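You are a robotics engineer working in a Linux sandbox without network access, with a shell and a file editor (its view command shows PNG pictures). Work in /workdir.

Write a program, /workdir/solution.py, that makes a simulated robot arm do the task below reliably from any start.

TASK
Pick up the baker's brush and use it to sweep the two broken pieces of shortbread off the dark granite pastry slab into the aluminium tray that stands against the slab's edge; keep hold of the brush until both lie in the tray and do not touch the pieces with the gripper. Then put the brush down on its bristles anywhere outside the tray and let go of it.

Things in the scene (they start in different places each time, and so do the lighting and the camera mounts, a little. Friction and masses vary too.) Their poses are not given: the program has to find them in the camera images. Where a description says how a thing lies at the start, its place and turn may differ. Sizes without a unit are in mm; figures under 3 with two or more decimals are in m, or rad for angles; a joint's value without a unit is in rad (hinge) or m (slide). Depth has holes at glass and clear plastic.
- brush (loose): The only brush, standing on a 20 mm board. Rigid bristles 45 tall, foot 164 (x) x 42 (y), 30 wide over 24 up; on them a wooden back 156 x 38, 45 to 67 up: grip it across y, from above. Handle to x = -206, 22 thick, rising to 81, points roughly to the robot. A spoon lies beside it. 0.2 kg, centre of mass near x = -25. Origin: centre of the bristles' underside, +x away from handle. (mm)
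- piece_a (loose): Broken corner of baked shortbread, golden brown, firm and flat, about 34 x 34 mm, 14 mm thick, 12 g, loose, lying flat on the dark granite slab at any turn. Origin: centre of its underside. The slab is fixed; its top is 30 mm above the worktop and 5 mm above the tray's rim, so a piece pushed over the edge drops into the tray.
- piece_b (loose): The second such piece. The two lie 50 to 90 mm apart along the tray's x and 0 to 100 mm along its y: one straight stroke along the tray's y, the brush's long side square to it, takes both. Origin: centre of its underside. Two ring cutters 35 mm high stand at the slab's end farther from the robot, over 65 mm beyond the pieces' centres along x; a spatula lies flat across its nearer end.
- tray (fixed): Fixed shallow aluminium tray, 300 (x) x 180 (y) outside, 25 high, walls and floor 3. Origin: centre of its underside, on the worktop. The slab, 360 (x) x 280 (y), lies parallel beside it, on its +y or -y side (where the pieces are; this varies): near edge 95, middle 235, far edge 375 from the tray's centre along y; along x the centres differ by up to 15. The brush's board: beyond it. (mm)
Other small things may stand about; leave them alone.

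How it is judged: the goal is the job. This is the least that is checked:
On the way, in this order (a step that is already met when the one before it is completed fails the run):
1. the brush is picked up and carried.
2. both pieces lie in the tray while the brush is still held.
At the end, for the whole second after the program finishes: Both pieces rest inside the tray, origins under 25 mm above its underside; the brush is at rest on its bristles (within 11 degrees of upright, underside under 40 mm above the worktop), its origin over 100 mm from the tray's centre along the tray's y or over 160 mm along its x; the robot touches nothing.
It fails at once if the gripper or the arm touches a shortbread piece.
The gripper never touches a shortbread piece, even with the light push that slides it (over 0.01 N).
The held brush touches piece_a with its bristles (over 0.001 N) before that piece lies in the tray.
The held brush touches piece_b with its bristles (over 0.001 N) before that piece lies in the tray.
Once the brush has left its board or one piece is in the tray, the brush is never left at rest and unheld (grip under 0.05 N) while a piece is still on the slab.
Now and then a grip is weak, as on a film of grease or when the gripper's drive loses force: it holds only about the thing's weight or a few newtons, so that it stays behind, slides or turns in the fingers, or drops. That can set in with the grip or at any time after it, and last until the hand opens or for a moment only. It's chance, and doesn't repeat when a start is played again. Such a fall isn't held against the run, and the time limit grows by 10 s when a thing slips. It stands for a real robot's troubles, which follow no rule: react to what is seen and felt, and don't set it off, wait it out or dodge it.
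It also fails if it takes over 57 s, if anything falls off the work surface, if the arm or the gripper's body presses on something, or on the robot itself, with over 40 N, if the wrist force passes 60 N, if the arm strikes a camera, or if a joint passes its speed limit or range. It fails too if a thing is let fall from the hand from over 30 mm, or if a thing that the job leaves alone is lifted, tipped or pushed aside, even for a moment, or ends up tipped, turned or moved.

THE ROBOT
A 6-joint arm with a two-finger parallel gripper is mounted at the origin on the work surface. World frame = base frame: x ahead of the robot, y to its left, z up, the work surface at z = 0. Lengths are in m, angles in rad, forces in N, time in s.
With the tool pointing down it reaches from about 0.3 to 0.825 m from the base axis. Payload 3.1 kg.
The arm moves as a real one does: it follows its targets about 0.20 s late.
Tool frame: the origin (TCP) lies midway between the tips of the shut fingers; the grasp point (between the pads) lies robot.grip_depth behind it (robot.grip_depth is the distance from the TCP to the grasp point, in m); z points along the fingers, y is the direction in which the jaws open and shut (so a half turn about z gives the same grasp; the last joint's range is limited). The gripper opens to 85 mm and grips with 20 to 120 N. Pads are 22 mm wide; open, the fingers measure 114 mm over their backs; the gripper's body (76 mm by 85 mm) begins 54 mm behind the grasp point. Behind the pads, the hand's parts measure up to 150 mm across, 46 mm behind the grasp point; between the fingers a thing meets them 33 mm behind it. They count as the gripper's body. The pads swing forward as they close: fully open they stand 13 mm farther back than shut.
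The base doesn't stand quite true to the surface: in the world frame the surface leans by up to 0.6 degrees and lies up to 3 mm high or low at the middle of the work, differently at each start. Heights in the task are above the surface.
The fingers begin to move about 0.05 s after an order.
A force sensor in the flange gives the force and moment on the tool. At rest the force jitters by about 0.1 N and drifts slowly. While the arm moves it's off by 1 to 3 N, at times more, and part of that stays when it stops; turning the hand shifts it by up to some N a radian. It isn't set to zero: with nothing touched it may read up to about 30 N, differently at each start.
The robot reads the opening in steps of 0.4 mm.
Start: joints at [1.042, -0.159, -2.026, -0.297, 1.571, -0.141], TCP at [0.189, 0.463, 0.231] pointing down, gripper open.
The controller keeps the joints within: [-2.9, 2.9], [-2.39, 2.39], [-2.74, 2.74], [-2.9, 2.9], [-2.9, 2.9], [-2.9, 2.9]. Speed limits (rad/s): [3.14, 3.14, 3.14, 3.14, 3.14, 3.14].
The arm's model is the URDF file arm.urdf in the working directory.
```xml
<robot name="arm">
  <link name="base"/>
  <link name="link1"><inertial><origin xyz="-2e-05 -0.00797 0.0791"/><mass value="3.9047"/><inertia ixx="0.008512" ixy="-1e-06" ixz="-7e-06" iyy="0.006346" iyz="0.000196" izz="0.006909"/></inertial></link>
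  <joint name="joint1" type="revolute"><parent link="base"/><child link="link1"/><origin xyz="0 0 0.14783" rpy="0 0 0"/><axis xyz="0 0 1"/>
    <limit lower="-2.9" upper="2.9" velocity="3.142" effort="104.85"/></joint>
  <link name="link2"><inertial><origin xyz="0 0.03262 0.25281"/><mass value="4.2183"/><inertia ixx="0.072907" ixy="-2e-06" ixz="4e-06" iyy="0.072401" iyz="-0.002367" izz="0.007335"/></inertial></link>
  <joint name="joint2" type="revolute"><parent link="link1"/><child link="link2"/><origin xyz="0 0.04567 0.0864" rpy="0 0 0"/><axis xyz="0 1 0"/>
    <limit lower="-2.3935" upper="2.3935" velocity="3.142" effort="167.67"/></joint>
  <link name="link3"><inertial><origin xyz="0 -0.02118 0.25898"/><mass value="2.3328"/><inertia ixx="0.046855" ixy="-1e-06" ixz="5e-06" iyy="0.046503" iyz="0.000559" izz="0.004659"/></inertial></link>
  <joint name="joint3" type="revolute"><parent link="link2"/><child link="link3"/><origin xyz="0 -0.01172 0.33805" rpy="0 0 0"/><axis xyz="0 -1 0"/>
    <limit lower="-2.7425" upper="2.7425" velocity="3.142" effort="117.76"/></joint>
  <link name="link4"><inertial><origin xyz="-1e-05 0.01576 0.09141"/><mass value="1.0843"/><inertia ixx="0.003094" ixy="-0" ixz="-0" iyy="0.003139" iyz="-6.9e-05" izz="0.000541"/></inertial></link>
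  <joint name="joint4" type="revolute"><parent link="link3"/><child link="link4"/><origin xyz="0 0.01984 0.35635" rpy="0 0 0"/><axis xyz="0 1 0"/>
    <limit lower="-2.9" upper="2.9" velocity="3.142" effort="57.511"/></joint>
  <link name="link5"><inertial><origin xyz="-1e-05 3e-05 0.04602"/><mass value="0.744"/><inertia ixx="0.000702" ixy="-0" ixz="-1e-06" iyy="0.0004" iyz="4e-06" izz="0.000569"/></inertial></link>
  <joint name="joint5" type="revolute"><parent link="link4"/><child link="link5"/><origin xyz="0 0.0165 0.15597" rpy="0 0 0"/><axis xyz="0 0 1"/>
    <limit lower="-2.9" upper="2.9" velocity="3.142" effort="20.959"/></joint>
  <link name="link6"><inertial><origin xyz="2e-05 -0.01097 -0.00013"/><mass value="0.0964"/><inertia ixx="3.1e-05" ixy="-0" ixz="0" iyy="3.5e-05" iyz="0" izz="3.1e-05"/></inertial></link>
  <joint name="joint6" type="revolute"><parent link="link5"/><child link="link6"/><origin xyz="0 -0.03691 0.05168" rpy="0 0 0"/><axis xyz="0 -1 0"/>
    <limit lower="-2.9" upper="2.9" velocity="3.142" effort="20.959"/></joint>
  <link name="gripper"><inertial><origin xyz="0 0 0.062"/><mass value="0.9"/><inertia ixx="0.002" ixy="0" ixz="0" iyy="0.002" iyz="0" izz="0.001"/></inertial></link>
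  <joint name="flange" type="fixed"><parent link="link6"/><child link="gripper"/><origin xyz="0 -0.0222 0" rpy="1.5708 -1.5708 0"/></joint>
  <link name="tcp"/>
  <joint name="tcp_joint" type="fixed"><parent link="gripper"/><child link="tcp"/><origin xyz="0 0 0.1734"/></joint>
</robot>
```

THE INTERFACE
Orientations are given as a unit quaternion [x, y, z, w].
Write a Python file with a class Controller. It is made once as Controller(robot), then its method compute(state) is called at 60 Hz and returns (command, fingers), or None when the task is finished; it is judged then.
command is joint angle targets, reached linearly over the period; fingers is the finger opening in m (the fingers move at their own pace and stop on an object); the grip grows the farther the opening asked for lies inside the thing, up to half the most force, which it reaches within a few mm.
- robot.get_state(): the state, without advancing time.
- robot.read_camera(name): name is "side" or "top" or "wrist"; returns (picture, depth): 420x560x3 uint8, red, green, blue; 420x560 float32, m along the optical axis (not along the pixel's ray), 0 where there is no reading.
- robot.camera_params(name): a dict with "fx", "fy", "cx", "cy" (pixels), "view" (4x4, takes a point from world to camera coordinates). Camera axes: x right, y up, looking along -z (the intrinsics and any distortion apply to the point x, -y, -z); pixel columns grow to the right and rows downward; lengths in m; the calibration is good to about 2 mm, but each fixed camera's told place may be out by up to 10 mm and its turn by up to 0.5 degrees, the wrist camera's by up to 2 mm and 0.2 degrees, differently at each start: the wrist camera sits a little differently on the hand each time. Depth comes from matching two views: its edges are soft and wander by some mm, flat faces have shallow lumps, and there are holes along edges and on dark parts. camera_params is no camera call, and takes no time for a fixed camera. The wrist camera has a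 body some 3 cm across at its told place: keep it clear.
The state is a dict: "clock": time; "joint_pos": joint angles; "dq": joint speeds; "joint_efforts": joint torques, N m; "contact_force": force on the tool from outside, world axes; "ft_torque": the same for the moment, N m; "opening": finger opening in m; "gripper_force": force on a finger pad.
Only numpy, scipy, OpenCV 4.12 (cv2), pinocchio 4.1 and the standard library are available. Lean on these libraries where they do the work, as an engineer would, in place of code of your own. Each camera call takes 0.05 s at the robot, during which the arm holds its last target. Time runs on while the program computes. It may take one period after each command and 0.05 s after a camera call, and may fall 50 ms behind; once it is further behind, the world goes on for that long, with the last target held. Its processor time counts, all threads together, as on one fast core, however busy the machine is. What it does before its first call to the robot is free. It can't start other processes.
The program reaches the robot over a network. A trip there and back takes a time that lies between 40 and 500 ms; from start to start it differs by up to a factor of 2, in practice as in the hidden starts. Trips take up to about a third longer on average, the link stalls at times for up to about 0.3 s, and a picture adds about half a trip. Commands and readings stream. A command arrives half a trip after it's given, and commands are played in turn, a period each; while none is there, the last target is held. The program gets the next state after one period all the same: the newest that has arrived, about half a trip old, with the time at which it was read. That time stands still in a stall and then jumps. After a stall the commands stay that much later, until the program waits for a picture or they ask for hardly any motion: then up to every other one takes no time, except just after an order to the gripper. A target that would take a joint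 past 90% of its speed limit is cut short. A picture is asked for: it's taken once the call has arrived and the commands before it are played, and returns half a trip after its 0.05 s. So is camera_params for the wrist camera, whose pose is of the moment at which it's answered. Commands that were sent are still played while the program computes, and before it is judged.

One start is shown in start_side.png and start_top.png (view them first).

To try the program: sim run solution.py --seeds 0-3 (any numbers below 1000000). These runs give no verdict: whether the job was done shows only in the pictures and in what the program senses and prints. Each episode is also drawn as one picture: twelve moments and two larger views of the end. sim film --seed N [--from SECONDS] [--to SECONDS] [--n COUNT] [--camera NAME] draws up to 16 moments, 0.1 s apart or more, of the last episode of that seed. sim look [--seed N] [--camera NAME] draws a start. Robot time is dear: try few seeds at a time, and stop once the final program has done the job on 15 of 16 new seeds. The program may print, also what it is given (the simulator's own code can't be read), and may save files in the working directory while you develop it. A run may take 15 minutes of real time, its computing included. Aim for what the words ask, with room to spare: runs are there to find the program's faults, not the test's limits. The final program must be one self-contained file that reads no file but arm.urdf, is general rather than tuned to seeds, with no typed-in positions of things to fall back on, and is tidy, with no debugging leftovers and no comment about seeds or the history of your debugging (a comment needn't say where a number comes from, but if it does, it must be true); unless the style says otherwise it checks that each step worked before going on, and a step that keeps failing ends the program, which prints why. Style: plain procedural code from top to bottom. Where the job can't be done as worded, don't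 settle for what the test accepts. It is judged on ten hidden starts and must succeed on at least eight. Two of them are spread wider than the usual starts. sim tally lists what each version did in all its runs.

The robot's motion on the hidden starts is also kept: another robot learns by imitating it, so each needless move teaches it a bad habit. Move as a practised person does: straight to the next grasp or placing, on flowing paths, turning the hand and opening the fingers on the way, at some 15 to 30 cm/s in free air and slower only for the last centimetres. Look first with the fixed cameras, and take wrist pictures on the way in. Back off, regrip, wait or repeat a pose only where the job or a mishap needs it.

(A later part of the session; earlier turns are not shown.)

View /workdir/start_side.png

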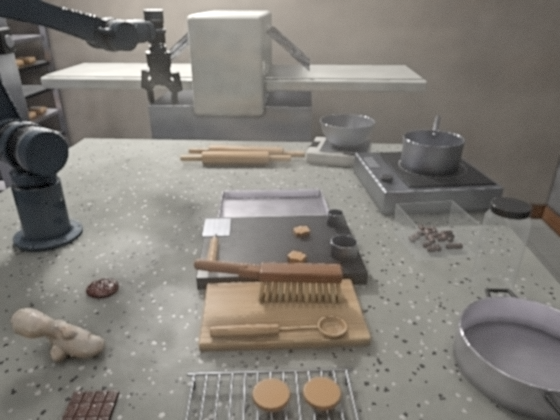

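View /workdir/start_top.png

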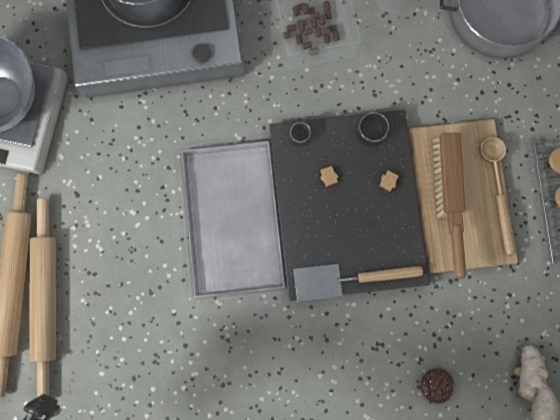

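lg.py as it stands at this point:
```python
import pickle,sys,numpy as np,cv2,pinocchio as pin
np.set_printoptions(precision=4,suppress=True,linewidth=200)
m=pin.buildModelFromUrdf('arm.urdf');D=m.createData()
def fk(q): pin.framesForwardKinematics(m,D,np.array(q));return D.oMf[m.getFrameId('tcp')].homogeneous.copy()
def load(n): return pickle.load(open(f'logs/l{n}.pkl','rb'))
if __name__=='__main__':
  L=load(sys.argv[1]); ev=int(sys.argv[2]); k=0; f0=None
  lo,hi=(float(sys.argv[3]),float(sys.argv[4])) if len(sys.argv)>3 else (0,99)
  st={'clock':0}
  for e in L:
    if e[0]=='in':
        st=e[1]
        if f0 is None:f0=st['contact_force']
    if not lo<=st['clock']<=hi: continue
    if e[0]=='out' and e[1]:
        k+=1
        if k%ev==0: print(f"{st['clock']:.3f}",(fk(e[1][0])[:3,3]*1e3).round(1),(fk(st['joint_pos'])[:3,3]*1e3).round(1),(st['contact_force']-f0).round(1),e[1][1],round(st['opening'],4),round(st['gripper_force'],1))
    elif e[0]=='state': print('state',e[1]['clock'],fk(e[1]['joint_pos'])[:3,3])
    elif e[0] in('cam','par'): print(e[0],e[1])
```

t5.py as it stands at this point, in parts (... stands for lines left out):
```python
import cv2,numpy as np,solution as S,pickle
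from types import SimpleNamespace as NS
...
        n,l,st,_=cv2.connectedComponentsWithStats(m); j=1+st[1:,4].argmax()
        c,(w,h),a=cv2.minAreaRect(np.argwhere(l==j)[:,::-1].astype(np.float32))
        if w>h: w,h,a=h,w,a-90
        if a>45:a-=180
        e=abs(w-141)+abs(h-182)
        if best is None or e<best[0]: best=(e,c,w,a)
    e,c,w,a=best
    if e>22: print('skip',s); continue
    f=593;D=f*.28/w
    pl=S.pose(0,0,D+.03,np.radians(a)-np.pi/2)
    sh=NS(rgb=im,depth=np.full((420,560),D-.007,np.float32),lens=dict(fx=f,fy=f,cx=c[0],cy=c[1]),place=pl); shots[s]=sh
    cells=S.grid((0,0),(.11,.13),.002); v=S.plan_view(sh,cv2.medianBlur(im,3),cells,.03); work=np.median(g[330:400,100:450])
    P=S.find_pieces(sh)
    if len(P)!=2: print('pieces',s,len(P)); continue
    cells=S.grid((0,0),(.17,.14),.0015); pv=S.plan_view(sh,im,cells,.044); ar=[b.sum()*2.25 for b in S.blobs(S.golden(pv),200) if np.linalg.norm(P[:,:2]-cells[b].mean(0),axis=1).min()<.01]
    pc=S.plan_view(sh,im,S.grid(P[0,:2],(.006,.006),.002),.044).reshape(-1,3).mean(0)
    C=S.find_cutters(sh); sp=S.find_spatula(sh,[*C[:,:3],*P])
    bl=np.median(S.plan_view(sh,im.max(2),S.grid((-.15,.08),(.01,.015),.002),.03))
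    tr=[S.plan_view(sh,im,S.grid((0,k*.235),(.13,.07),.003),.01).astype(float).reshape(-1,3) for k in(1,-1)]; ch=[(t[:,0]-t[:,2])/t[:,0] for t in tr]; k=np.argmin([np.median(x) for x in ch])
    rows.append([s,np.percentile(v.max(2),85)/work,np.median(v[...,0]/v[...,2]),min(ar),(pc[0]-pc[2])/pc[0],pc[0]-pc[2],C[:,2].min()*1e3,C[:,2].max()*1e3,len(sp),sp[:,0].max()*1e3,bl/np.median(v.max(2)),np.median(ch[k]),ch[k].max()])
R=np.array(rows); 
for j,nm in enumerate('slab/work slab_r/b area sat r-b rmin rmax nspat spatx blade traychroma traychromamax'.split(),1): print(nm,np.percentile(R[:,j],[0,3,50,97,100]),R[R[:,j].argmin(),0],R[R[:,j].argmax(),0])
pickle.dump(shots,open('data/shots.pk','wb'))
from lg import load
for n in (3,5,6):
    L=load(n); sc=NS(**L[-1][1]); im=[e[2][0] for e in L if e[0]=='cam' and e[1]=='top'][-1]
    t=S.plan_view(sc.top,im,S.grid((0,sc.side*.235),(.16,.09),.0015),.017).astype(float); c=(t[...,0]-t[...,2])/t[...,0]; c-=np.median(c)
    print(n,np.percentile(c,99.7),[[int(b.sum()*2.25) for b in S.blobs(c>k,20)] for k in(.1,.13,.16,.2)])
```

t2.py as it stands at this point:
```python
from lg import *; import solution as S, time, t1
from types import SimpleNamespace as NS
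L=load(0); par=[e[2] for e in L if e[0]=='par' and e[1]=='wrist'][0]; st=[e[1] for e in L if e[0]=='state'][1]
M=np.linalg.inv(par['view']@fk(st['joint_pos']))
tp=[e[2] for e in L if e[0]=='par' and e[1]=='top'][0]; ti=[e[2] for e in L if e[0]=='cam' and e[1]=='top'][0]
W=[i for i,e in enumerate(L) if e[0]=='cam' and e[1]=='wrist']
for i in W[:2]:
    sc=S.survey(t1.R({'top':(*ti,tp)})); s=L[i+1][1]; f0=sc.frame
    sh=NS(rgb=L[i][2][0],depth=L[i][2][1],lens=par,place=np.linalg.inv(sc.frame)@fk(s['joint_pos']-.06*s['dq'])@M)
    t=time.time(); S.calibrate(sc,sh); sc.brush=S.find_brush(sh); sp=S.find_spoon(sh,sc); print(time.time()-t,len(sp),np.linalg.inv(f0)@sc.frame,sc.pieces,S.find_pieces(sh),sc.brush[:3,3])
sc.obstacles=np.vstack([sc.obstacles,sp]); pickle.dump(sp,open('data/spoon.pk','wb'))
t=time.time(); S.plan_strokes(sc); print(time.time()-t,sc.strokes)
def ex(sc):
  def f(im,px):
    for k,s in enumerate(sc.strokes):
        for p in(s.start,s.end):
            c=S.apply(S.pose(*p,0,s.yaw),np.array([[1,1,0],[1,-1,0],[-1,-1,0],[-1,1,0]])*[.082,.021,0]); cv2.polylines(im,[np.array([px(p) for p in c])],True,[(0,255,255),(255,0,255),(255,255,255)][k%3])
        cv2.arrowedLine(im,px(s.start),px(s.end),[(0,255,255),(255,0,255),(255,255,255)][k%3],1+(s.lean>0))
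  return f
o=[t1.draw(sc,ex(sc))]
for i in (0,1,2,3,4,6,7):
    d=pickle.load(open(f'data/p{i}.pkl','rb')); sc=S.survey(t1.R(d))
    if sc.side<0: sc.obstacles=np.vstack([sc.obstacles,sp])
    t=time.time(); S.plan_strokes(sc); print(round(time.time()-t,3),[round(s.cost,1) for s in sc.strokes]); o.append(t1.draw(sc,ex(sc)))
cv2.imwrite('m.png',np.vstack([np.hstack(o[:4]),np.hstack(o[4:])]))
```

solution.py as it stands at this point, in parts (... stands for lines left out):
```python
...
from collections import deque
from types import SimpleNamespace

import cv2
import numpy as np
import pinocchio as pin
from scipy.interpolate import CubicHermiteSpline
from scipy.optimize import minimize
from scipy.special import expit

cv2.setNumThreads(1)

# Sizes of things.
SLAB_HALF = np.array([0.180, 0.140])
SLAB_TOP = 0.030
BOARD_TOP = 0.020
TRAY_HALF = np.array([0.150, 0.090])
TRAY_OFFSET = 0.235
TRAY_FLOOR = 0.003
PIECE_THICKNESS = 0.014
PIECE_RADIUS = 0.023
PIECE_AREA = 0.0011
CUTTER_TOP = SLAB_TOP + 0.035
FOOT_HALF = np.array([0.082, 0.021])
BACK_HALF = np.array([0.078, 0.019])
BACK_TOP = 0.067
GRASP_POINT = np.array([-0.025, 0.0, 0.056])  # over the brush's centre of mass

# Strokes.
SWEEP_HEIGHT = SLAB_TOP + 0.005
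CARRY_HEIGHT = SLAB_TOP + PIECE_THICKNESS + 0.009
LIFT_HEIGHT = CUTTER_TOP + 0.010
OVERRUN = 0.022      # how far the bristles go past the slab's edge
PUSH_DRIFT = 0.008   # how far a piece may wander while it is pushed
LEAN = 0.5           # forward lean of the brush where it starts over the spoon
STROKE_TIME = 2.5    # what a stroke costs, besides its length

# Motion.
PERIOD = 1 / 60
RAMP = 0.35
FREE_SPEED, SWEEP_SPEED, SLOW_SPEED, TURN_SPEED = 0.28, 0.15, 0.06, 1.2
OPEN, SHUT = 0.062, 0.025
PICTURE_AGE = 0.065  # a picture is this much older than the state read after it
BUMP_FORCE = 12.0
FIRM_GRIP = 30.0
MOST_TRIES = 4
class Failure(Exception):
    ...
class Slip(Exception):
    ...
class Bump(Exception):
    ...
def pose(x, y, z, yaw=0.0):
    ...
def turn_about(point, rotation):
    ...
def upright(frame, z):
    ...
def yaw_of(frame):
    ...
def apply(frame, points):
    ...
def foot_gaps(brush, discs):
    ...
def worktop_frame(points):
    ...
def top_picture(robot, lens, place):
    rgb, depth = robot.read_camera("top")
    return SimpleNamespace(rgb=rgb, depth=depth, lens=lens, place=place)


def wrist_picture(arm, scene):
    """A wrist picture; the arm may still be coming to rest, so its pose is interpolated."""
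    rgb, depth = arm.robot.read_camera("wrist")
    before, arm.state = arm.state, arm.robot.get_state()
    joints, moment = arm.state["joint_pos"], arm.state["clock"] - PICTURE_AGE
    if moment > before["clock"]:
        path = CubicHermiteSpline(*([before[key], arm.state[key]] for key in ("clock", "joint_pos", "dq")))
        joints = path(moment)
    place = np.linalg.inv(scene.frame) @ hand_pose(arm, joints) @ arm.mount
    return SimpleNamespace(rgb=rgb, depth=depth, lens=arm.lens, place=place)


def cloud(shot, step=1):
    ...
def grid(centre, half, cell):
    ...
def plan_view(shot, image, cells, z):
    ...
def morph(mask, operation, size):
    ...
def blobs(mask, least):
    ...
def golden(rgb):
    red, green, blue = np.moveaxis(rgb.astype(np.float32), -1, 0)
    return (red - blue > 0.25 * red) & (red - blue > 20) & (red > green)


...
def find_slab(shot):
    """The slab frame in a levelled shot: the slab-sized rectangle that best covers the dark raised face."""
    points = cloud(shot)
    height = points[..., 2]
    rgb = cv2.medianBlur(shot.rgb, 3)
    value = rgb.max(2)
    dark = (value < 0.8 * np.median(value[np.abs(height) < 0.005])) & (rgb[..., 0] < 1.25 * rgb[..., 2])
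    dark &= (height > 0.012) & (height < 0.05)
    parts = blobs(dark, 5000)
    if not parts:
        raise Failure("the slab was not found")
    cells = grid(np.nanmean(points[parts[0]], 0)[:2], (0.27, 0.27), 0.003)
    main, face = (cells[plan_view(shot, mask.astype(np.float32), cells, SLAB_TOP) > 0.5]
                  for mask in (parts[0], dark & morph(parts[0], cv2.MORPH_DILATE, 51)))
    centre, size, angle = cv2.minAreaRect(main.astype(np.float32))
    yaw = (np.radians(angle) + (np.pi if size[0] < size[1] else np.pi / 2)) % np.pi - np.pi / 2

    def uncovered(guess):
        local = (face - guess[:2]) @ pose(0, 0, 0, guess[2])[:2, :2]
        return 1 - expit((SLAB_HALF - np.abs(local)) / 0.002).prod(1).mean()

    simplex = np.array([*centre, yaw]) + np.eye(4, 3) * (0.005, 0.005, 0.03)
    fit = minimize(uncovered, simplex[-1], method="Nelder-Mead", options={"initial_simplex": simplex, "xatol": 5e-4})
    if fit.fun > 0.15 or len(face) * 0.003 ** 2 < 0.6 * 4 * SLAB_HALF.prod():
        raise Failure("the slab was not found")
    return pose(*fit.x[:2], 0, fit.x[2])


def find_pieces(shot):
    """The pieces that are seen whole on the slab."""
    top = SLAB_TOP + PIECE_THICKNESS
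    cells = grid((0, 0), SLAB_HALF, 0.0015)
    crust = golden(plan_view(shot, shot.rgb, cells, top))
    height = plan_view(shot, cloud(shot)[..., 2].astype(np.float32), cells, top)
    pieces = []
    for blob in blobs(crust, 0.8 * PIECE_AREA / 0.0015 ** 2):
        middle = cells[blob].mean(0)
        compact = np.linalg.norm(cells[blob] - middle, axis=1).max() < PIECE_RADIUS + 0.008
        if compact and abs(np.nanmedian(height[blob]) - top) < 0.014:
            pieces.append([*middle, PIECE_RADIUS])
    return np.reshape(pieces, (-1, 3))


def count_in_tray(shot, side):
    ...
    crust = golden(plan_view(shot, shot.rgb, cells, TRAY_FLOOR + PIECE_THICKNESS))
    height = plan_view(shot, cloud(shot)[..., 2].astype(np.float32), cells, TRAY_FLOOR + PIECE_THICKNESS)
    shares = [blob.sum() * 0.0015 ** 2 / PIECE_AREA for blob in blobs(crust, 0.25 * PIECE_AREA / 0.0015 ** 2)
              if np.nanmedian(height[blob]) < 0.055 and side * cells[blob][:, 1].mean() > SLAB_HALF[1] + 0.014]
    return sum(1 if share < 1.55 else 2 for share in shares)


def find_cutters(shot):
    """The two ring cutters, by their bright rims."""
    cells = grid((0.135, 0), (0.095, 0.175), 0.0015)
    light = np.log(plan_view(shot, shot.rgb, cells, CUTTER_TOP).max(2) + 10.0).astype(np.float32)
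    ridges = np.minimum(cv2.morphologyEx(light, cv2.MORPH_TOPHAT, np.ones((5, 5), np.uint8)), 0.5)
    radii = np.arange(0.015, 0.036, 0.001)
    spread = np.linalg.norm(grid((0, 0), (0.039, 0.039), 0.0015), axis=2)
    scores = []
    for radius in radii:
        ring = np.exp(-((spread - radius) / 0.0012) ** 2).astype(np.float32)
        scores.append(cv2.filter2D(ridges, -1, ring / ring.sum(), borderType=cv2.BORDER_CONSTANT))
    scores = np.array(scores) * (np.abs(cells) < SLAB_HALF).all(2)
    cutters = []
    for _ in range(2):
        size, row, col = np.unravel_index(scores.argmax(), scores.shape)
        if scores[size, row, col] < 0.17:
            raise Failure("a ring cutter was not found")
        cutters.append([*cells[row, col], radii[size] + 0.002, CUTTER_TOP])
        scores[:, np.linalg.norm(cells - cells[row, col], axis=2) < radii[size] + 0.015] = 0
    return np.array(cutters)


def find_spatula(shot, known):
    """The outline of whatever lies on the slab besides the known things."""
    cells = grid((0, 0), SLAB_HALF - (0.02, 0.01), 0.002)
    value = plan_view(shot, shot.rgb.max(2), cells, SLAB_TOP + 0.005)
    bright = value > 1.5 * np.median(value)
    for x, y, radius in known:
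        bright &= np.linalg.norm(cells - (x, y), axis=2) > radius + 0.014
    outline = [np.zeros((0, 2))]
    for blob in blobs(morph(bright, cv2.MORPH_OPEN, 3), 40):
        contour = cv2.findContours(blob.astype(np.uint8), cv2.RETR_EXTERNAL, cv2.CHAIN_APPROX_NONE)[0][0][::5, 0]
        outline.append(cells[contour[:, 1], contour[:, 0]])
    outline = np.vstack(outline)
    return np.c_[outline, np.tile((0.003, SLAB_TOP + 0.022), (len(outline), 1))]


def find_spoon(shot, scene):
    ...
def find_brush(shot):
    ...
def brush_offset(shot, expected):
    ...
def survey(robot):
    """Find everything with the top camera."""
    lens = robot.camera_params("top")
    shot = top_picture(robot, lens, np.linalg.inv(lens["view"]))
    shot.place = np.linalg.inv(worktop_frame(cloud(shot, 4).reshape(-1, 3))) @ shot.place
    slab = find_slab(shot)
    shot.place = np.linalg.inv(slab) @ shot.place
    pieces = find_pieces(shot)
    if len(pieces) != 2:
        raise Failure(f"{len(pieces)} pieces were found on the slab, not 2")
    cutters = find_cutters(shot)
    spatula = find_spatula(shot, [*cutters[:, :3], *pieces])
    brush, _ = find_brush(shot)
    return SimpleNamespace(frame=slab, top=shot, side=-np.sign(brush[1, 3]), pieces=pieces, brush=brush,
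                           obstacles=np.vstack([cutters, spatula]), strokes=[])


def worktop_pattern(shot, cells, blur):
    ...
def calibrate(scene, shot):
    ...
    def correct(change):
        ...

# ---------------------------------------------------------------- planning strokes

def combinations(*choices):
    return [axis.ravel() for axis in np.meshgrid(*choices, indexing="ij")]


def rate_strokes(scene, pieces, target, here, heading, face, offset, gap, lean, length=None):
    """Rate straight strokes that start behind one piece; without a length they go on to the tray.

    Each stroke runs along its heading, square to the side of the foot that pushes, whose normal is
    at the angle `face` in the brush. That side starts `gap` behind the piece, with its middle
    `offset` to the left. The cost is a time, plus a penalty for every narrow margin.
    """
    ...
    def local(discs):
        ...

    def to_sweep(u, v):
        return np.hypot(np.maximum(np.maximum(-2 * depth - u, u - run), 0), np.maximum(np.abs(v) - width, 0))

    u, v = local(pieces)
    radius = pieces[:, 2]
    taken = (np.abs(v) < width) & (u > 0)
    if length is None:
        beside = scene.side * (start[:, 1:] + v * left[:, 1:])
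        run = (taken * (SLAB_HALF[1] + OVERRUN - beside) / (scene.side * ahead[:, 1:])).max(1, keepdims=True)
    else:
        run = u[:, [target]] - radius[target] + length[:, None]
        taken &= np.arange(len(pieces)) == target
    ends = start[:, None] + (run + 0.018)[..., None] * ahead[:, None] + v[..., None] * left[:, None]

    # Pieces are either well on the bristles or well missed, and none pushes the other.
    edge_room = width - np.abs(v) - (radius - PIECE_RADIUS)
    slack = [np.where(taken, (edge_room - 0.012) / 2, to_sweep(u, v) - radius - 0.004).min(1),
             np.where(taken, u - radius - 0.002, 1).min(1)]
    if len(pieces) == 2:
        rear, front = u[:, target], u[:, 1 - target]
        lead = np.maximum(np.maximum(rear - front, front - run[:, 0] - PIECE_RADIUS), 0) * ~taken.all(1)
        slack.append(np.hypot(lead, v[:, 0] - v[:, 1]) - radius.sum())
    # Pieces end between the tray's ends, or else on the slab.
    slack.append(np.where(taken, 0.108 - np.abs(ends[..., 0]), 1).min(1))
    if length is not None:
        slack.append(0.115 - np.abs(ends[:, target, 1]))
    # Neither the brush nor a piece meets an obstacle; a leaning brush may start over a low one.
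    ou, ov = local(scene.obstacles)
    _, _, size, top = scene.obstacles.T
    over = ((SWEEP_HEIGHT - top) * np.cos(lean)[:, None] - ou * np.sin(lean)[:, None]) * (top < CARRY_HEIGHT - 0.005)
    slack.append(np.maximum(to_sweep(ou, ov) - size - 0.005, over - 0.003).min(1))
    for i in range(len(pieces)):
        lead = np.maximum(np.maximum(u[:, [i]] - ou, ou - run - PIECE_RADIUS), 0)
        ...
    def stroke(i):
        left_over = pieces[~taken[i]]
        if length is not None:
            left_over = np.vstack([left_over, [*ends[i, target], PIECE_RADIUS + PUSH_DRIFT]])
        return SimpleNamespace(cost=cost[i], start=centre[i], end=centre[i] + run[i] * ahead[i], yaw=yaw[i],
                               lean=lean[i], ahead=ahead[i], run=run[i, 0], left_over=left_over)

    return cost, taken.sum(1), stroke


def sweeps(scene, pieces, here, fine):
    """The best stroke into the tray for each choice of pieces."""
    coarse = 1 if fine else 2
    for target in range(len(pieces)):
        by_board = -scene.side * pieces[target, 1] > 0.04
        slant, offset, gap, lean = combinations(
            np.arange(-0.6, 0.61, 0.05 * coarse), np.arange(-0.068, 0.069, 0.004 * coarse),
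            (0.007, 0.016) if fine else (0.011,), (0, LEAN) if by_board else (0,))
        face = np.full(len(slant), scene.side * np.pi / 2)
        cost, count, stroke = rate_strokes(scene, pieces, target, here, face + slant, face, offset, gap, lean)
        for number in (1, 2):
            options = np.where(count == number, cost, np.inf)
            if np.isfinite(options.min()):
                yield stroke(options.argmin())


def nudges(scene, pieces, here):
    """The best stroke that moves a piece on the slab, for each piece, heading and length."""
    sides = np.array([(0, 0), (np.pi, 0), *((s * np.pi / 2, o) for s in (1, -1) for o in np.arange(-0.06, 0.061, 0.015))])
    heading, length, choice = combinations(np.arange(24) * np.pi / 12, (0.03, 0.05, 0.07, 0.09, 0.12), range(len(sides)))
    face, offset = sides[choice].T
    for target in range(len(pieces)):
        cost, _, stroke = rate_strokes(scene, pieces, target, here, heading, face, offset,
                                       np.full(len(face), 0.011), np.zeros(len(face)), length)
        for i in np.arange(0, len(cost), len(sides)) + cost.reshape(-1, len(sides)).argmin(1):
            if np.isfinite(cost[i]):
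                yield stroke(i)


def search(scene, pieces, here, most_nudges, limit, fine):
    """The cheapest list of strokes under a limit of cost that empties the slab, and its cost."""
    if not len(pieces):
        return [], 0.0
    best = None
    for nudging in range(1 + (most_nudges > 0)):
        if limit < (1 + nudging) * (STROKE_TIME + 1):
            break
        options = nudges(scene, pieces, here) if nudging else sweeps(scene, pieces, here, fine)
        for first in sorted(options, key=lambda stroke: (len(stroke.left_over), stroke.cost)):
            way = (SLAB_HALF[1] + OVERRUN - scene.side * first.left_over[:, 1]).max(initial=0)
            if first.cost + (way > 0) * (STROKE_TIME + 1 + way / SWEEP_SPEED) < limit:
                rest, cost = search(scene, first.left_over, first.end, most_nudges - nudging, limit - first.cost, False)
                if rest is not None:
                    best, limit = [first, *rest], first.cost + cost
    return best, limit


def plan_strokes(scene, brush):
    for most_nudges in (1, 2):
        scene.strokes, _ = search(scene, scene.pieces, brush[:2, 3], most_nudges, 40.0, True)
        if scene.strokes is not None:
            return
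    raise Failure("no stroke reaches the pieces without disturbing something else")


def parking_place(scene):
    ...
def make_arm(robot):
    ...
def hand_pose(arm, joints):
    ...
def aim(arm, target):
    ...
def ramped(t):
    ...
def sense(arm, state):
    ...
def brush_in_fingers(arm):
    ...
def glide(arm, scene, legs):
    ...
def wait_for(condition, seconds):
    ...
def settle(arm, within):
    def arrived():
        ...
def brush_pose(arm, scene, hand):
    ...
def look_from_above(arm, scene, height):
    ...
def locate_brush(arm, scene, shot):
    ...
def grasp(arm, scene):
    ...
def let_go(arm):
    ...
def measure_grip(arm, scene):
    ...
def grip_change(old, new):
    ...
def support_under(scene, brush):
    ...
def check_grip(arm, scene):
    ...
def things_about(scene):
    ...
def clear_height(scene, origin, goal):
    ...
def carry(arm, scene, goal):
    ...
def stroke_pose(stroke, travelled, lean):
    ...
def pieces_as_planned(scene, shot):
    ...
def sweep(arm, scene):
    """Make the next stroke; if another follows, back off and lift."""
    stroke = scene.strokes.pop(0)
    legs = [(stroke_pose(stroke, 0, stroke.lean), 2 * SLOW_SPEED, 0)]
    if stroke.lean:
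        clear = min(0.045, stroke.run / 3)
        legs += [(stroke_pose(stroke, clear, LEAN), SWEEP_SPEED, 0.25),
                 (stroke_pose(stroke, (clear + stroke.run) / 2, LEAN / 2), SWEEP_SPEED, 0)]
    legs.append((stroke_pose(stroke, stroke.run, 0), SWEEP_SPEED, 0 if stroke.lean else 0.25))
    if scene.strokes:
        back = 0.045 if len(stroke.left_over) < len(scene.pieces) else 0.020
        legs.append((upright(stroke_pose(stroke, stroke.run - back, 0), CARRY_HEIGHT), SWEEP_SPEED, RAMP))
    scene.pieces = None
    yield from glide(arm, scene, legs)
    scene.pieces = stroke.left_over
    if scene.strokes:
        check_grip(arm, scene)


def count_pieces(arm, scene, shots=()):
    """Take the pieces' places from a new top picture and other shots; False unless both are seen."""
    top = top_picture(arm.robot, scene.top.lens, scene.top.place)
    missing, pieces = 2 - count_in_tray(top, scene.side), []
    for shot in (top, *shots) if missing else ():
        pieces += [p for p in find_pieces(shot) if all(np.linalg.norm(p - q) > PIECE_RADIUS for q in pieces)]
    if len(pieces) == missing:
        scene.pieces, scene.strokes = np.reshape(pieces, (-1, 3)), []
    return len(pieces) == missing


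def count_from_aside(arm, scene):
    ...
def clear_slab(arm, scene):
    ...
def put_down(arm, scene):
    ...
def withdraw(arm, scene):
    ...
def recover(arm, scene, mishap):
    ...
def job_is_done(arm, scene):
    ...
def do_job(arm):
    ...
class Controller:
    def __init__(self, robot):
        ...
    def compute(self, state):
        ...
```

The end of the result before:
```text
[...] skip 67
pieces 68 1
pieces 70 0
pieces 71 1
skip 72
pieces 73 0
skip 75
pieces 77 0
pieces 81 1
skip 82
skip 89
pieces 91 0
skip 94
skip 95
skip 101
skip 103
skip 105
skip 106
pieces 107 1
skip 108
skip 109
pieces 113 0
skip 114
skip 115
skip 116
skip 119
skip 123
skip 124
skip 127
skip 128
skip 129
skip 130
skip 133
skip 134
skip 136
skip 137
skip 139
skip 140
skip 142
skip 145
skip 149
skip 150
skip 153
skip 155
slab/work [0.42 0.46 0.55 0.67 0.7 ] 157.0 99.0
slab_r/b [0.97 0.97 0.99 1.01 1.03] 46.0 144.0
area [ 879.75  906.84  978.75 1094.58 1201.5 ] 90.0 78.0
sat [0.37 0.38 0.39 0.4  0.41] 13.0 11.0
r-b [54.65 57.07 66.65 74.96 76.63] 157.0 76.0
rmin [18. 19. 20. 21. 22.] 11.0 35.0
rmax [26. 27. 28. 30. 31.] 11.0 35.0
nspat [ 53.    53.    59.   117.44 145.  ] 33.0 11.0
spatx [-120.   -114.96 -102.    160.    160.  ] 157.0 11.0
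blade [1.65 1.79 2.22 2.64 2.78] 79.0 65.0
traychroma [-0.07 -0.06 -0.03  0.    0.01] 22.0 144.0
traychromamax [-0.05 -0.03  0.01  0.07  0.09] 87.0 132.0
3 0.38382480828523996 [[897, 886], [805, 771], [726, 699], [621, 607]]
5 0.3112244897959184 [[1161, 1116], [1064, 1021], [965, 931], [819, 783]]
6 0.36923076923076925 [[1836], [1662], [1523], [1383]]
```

```bash
cd /workdir; python3 - <<'E'
s=open('solution.py').read()
def rep(a,b):
    global s
    assert s.count(a)==1,a
    s=s.replace(a,b)
rep("PIECE_AREA = 0.0011","PIECE_AREA = 0.00095")
rep("OVERRUN = 0.022 ","OVERRUN = 0.030 ")
rep("SWEEP_HEIGHT = SLAB_TOP + 0.005","SWEEP_HEIGHT = SLAB_TOP + 0.0055")
rep("(red - blue > 0.25 * red) & (red - blue > 20) & (red > green)","(red - blue > 0.17 * red) & (red - blue > 18) & (red > green)")
rep("depth=depth, lens=lens, place=place)","depth=depth, lens=lens, place=place, depth_error=0.018)")
rep("depth=depth, lens=arm.lens, place=place)","depth=depth, lens=arm.lens, place=place, depth_error=0.005)")
a=s.index('def find_pieces'); b=s.index('def find_cutters')
s=s[:a]+'''def find_crust(shot, cells, z, tolerance):
    """The cells of each patch of shortbread colour that lies at about height z."""
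    height = plan_view(shot, cloud(shot)[..., 2].astype(np.float32), cells, z)
    crust = golden(plan_view(shot, shot.rgb, cells, z)) & ~(np.abs(height - z) > tolerance)
    return [cells[blob] for blob in blobs(crust, 0.3 * PIECE_AREA / CELL ** 2)]


def find_pieces(shot):
    """The pieces that are seen whole on the slab."""
    pieces = []
    for patch in find_crust(shot, grid((0, 0), SLAB_HALF, CELL), SLAB_TOP + PIECE_THICKNESS, shot.depth_error):
        middle = patch.mean(0)
        compact = np.linalg.norm(patch - middle, axis=1).max() < PIECE_RADIUS + 0.008
        if compact and len(patch) * CELL ** 2 > 0.85 * PIECE_AREA:
            pieces.append([*middle, PIECE_RADIUS])
    return np.reshape(pieces, (-1, 3))


def find_in_tray(shot, side):
    """The x of each piece in the tray; a patch too large or too long for one piece is two."""
    cells = grid((0, side * TRAY_OFFSET), TRAY_HALF + (0.01, 0), CELL)
    places = []
    for patch in find_crust(shot, cells, TRAY_FLOOR + PIECE_THICKNESS, 0.04):
        x, y = middle = patch.mean(0)
        if side * y > SLAB_HALF[1] + 0.014:
            large = len(patch) * CELL ** 2 > 1.45 * PIECE_AREA
            long = np.linalg.norm(patch - middle, axis=1).max() > PIECE_RADIUS + 0.004
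            places += [x] * (2 if large or long else 1)
    return places


'''+s[b:]
a=s.index('def find_cutters'); b=s.index('def find_spatula')
s=s[:a]+s[a:b].replace("0.0015)","CELL)")+s[b:]
rep("# Strokes.\n","CELL = 0.0015  # of the maps that pictures are resampled to\n\n# Strokes.\n")
rep("bright = value > 1.5 * np.median(value)","bright = value > np.where(cells[..., 0] < -0.1, 1.35, 1.8) * np.median(value)")
rep('''    missing, pieces = 2 - count_in_tray(top, scene.side), []
''','''    dropped, pieces = find_in_tray(top, scene.side)[:2], []
    missing = 2 - len(dropped)
''')
rep("scene.pieces, scene.strokes = np.reshape(pieces, (-1, 3)), []","scene.pieces, scene.dropped, scene.strokes = np.reshape(pieces, (-1, 3)), dropped, []")
rep("pieces=pieces, brush=brush,\n                           obstacles","pieces=pieces, dropped=[],\n                           brush=brush, obstacles")
rep("def rate_strokes(scene, pieces, target, here,","def rate_strokes(scene, pieces, dropped, target, here,")
rep('''    # Pieces end between the tray's ends, or else on the slab.
''','''    # Pieces end between the tray's ends and not on one another, or else on the slab.
''')
rep('''    if length is not None:
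        slack.append(0.115 - np.abs(ends[:, target, 1]))
''','''    if length is None:
        slack += [np.abs(ends[:, target, 0] - x) - 2 * PIECE_RADIUS for x in dropped]
    else:
        slack.append(0.115 - np.abs(ends[:, target, 1]))
''')
rep('''        left_over = pieces[~taken[i]]
        if length is not None:
            left_over = np.vstack([left_over, [*ends[i, target], PIECE_RADIUS + PUSH_DRIFT]])
''','''        left_over, in_tray = pieces[~taken[i]], [*dropped, *ends[i, taken[i], 0]]
        if length is not None:
            left_over, in_tray = np.vstack([left_over, [*ends[i, target], PIECE_RADIUS + PUSH_DRIFT]]), dropped
''')
rep("left_over=left_over)","left_over=left_over, dropped=in_tray)")
rep("def sweeps(scene, pieces, here","def sweeps(scene, pieces, dropped, here")
rep("def nudges(scene, pieces, here","def nudges(scene, pieces, dropped, here")
rep("rate_strokes(scene, pieces, target, here, face + slant, face, offset, gap, lean)","rate_strokes(scene, pieces, dropped, target, here,\n                                           face + slant, face, offset, gap, lean)")
rep("rate_strokes(scene, pieces, target, here, heading","rate_strokes(scene, pieces, dropped, target, here, heading")
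rep("def search(scene, pieces, here","def search(scene, pieces, dropped, here")
rep("nudges(scene, pieces, here) if nudging else sweeps(scene, pieces, here, fine)","nudges(scene, pieces, dropped, here) if nudging else sweeps(scene, pieces, dropped, here, fine)")
rep("search(scene, first.left_over, first.end, most_nudges - nudging, limit - first.cost, False)","search(scene, first.left_over, first.dropped, first.end,\n                                    most_nudges - nudging, limit - first.cost, False)")
rep("search(scene, scene.pieces, brush","search(scene, scene.pieces, scene.dropped, brush")
rep("    scene.pieces = stroke.left_over\n","    scene.pieces, scene.dropped = stroke.left_over, stroke.dropped\n")
open('solution.py','w').write(s)
t=open('t5.py').read()
t=t.replace("if e>22: print('skip',s); continue","""from scipy.optimize import minimize
    lg=np.log(cv2.GaussianBlur(im[...,0].astype(np.float32),(0,0),1.5)+5); u=np.linspace(-1,1,40)
    def cost(p):
        R=S.pose(0,0,0,p[2]/90)[:2,:2]; t=0
        for k,sg in((0,1),(0,-1),(1,-1),(1,1)):
            for d,wt in((2,-1),(-2,1)):
                q=np.zeros((40,2)); q[:,k]=sg*((1,9/7)[k]*p[3]/2+d); q[:,1-k]=u*(75,65)[k]; q=(q@R.T+p[:2]).astype(np.float32)
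                t+=wt*cv2.remap(lg,q[:,:1],q[:,1:],cv2.INTER_LINEAR).mean()
        return t
    rs=[minimize(cost,x0,method='Nelder-Mead',options=dict(initial_simplex=x0+3*np.eye(5,4))) for x0 in[np.array([c[0]+dx,c[1]+dy,np.radians(a)*90,142]) for dx in(-7,0,7) for dy in(-6,6)]]
    p=min(rs,key=lambda r:r.fun).x; c=p[:2]; a=np.degrees(p[2]/90); w=p[3]
    if abs(w-143)>7 or abs(a)>25: print('skip',s); continue""").replace("place=pl)","place=pl,depth_error=.018)").replace("np.percentile(v.max(2),85)/work,np.median(v[...,0]/v[...,2])","np.percentile(v.max(2),85)/work,np.percentile(v.max(2),90)/np.median(v.max(2))")
open('t5.py','w').write(t[:t.index('from lg import load')])
E
OMP_NUM_THREADS=1 python3 t5.py
```

```text
skip 1
skip 4
skip 12
skip 30
skip 55
skip 64
skip 72
skip 82
skip 101
skip 103
skip 106
skip 123
skip 127
skip 137
skip 149
skip 153
slab/work [0.42 0.48 0.57 0.7  0.73] 157.0 15.0
slab_r/b [1.03 1.04 1.08 1.24 1.32] 154.0 158.0
area [ 978.75 1085.81 1154.25 1240.34 1264.5 ] 58.0 11.0
sat [0.37 0.37 0.39 0.41 0.41] 13.0 11.0
r-b [52.41 57.39 66.64 75.13 77.92] 157.0 45.0
rmin [20. 20. 21. 21. 21.] 2.0 0.0
rmax [28. 29. 29. 30. 31.] 9.0 89.0
nspat [ 20.  54.  60.  63. 116.] 63.0 15.0
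spatx [-148.   -120.   -106.   -100.58  144.  ] 63.0 15.0
blade [1.64 1.77 2.24 2.64 2.78] 63.0 145.0
traychroma [-0.07 -0.06 -0.03  0.    0.02] 22.0 9.0
traychromamax [-0.06 -0.05 -0.01  0.05  0.08] 22.0 63.0
```

```bash
cd /workdir; python3 -c "
import cv2,numpy as np
K=[30,55,64,72,82,101,103,106,123,127,137,149,153,63,158,99]
I=[cv2.imread(f'looks/{i}.png')[80:400,70:490].copy() for i in K]
for k,i in zip(K,I): cv2.putText(i,str(k),(5,20),0,.7,(0,0,255),2)
cv2.imwrite('m.png',np.vstack([np.hstack(I[4*r:4*r+4]) for r in range(4)]))"
```

View /workdir/m.png

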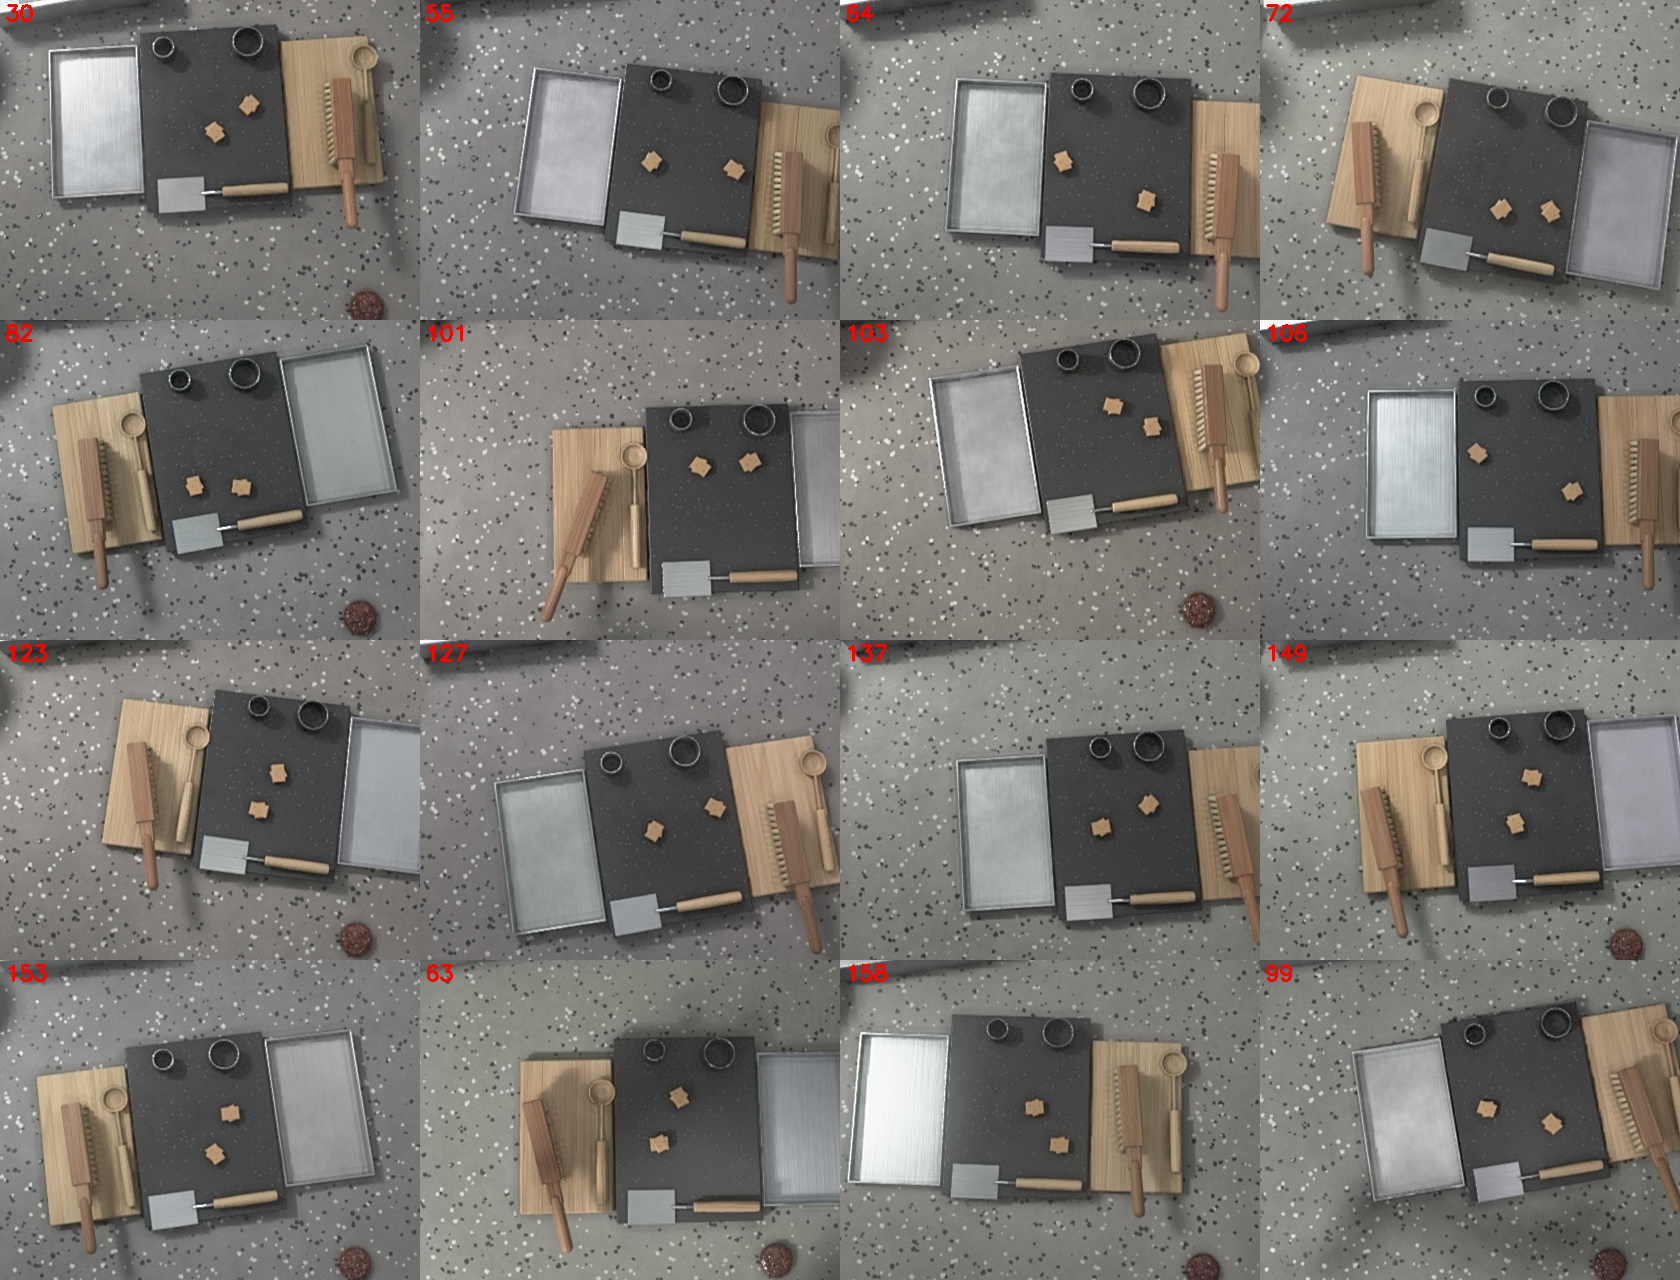

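```bash
cd /workdir; sed -i 's/dark = (value < 0.8 \*/dark = (value < 0.9 */' solution.py; cat > t6.py <<'E'
import pickle,time,numpy as np,solution as S,collections,cv2,t1
from types import SimpleNamespace as NS
shots=pickle.load(open('data/shots.pk','rb')); spoon=pickle.load(open('data/spoon.pk','rb')); rng=np.random.default_rng(0)
def ex(sc):
  def f(im,px):
    for k,s in enumerate(sc.strokes or []):
        col=[(0,255,255),(255,0,255),(255,255,255),(0,128,255)][k%4]
        for p in(s.start,s.end):
            c=S.apply(S.pose(*p,0,s.yaw),np.array([[1,1,0],[1,-1,0],[-1,-1,0],[-1,1,0]])*[.082,.021,0]); cv2.polylines(im,[np.array([px(p) for p in c])],True,col)
        cv2.arrowedLine(im,px(s.start),px(s.end),col,1+2*int(s.lean>0))
  return f
o=[]
for wide in(0,1):
    cnt=collections.Counter(); T=[]
    for s,sh in shots.items():
        P=S.find_pieces(sh); C=S.find_cutters(sh); sp=S.find_spatula(sh,[*C[:,:3],*P])
        if len(P)!=2 or sp[:,0].max()>-.09: continue
        t=[S.golden(S.plan_view(sh,sh.rgb,S.grid((0,k*.235),(.13,.07),.003),.01)).mean() for k in(1,-1)]; side=1 if t[0]<t[1] else -1
        ob=np.vstack([C,sp]+([spoon] if side<0 else []))
        while wide:
            P=np.c_[rng.uniform(-.09,.14,2),rng.uniform(-.11,.11,2),[.023]*2]
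            if np.linalg.norm(P[0]-P[1])>.06 and (np.linalg.norm(P[:,None,:2]-ob[:,:2],axis=2)-ob[:,2]).min()>.036: break
        sc=NS(frame=S.pose(rng.uniform(.44,.6),rng.uniform(-.04,.15),0,rng.uniform(-.2,.2)),side=side,pieces=P,dropped=[],obstacles=ob,top=sh,brush=S.pose(0,-side*.23,.02),strokes=None)
        t=time.time()
        try: S.plan_strokes(sc,sc.brush); k=''.join('N' if len(x.dropped)==len(d) else 'S' for x,d in zip(sc.strokes,[[]]+[x.dropped for x in sc.strokes]))
        except S.Failure: k='FAIL'
        T.append(time.time()-t); cnt[k]+=1
        if k=='FAIL' or (len(k)>2 and not wide) or (not wide and max(x.cost for x in sc.strokes)>9.5):
            print(wide,s,k,(P[:,:2]*1e3).round().tolist(),side,sc.frame[0,3].round(2),round(T[-1],2),[round(x.cost,1) for x in sc.strokes or []]); im=t1.draw(sc,ex(sc))[160:600].copy(); cv2.putText(im,f'{wide} {s} {k}',(5,25),0,.8,(0,0,255),2); o.append(im)
    print(cnt,np.percentile(T,[50,75,90,100]))
o=o[:16]
while len(o)%4:o.append(o[0]*0)
cv2.imwrite('m.png',np.vstack([np.hstack(o[i:i+4]) for i in range(0,len(o),4)]))
E
OMP_NUM_THREADS=1 python3 t6.py
```

View /workdir/m.png

```text
0 22 S [[-36.0, -31.0], [3.0, 32.0]] 1 0.49 0.05 [np.float64(9.9)]
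0 35 S [[-72.0, -10.0], [-13.0, 76.0]] 1 0.59 0.05 [np.float64(9.6)]
0 44 FAIL [[-62.0, -9.0], [-57.0, 59.0]] -1 0.45 0.97 []
0 51 S [[-63.0, -63.0], [-29.0, 81.0]] 1 0.59 0.22 [np.float64(11.1)]
0 67 NS [[-94.0, -9.0], [65.0, -2.0]] -1 0.58 0.3 [np.float64(6.3), np.float64(10.9)]
0 88 S [[-1.0, 110.0], [-30.0, -102.0]] -1 0.57 0.13 [np.float64(9.6)]
0 145 NS [[-23.0, 110.0], [-13.0, 29.0]] -1 0.57 0.39 [np.float64(6.5), np.float64(11.1)]
0 151 SNS [[33.0, -60.0], [111.0, 2.0]] 1 0.6 0.36 [np.float64(5.1), np.float64(7.1), np.float64(5.0)]
0 156 NNS [[-54.0, -18.0], [146.0, 105.0]] -1 0.58 18.55 [np.float64(16.6), np.float64(9.9), np.float64(5.5)]
Counter({'S': 106, 'NS': 30, 'SS': 4, 'FAIL': 1, 'SNS': 1, 'NNS': 1}) [ 0.0493  0.1463  0.3035 18.5478]
1 11 FAIL [[-62.0, 8.0], [-72.0, -74.0]] 1 0.57 0.8 []
1 32 FAIL [[107.0, 4.0], [-59.0, -23.0]] 1 0.57 3.93 []
1 57 FAIL [[-75.0, 12.0], [-80.0, -70.0]] 1 0.45 0.25 []
1 117 FAIL [[-64.0, 6.0], [-82.0, -55.0]] -1 0.54 0.33 []
Counter({'S': 100, 'NS': 32, 'SS': 6, 'FAIL': 4, 'NSS': 1}) [0.0521 0.1256 0.2587 3.9322]
```

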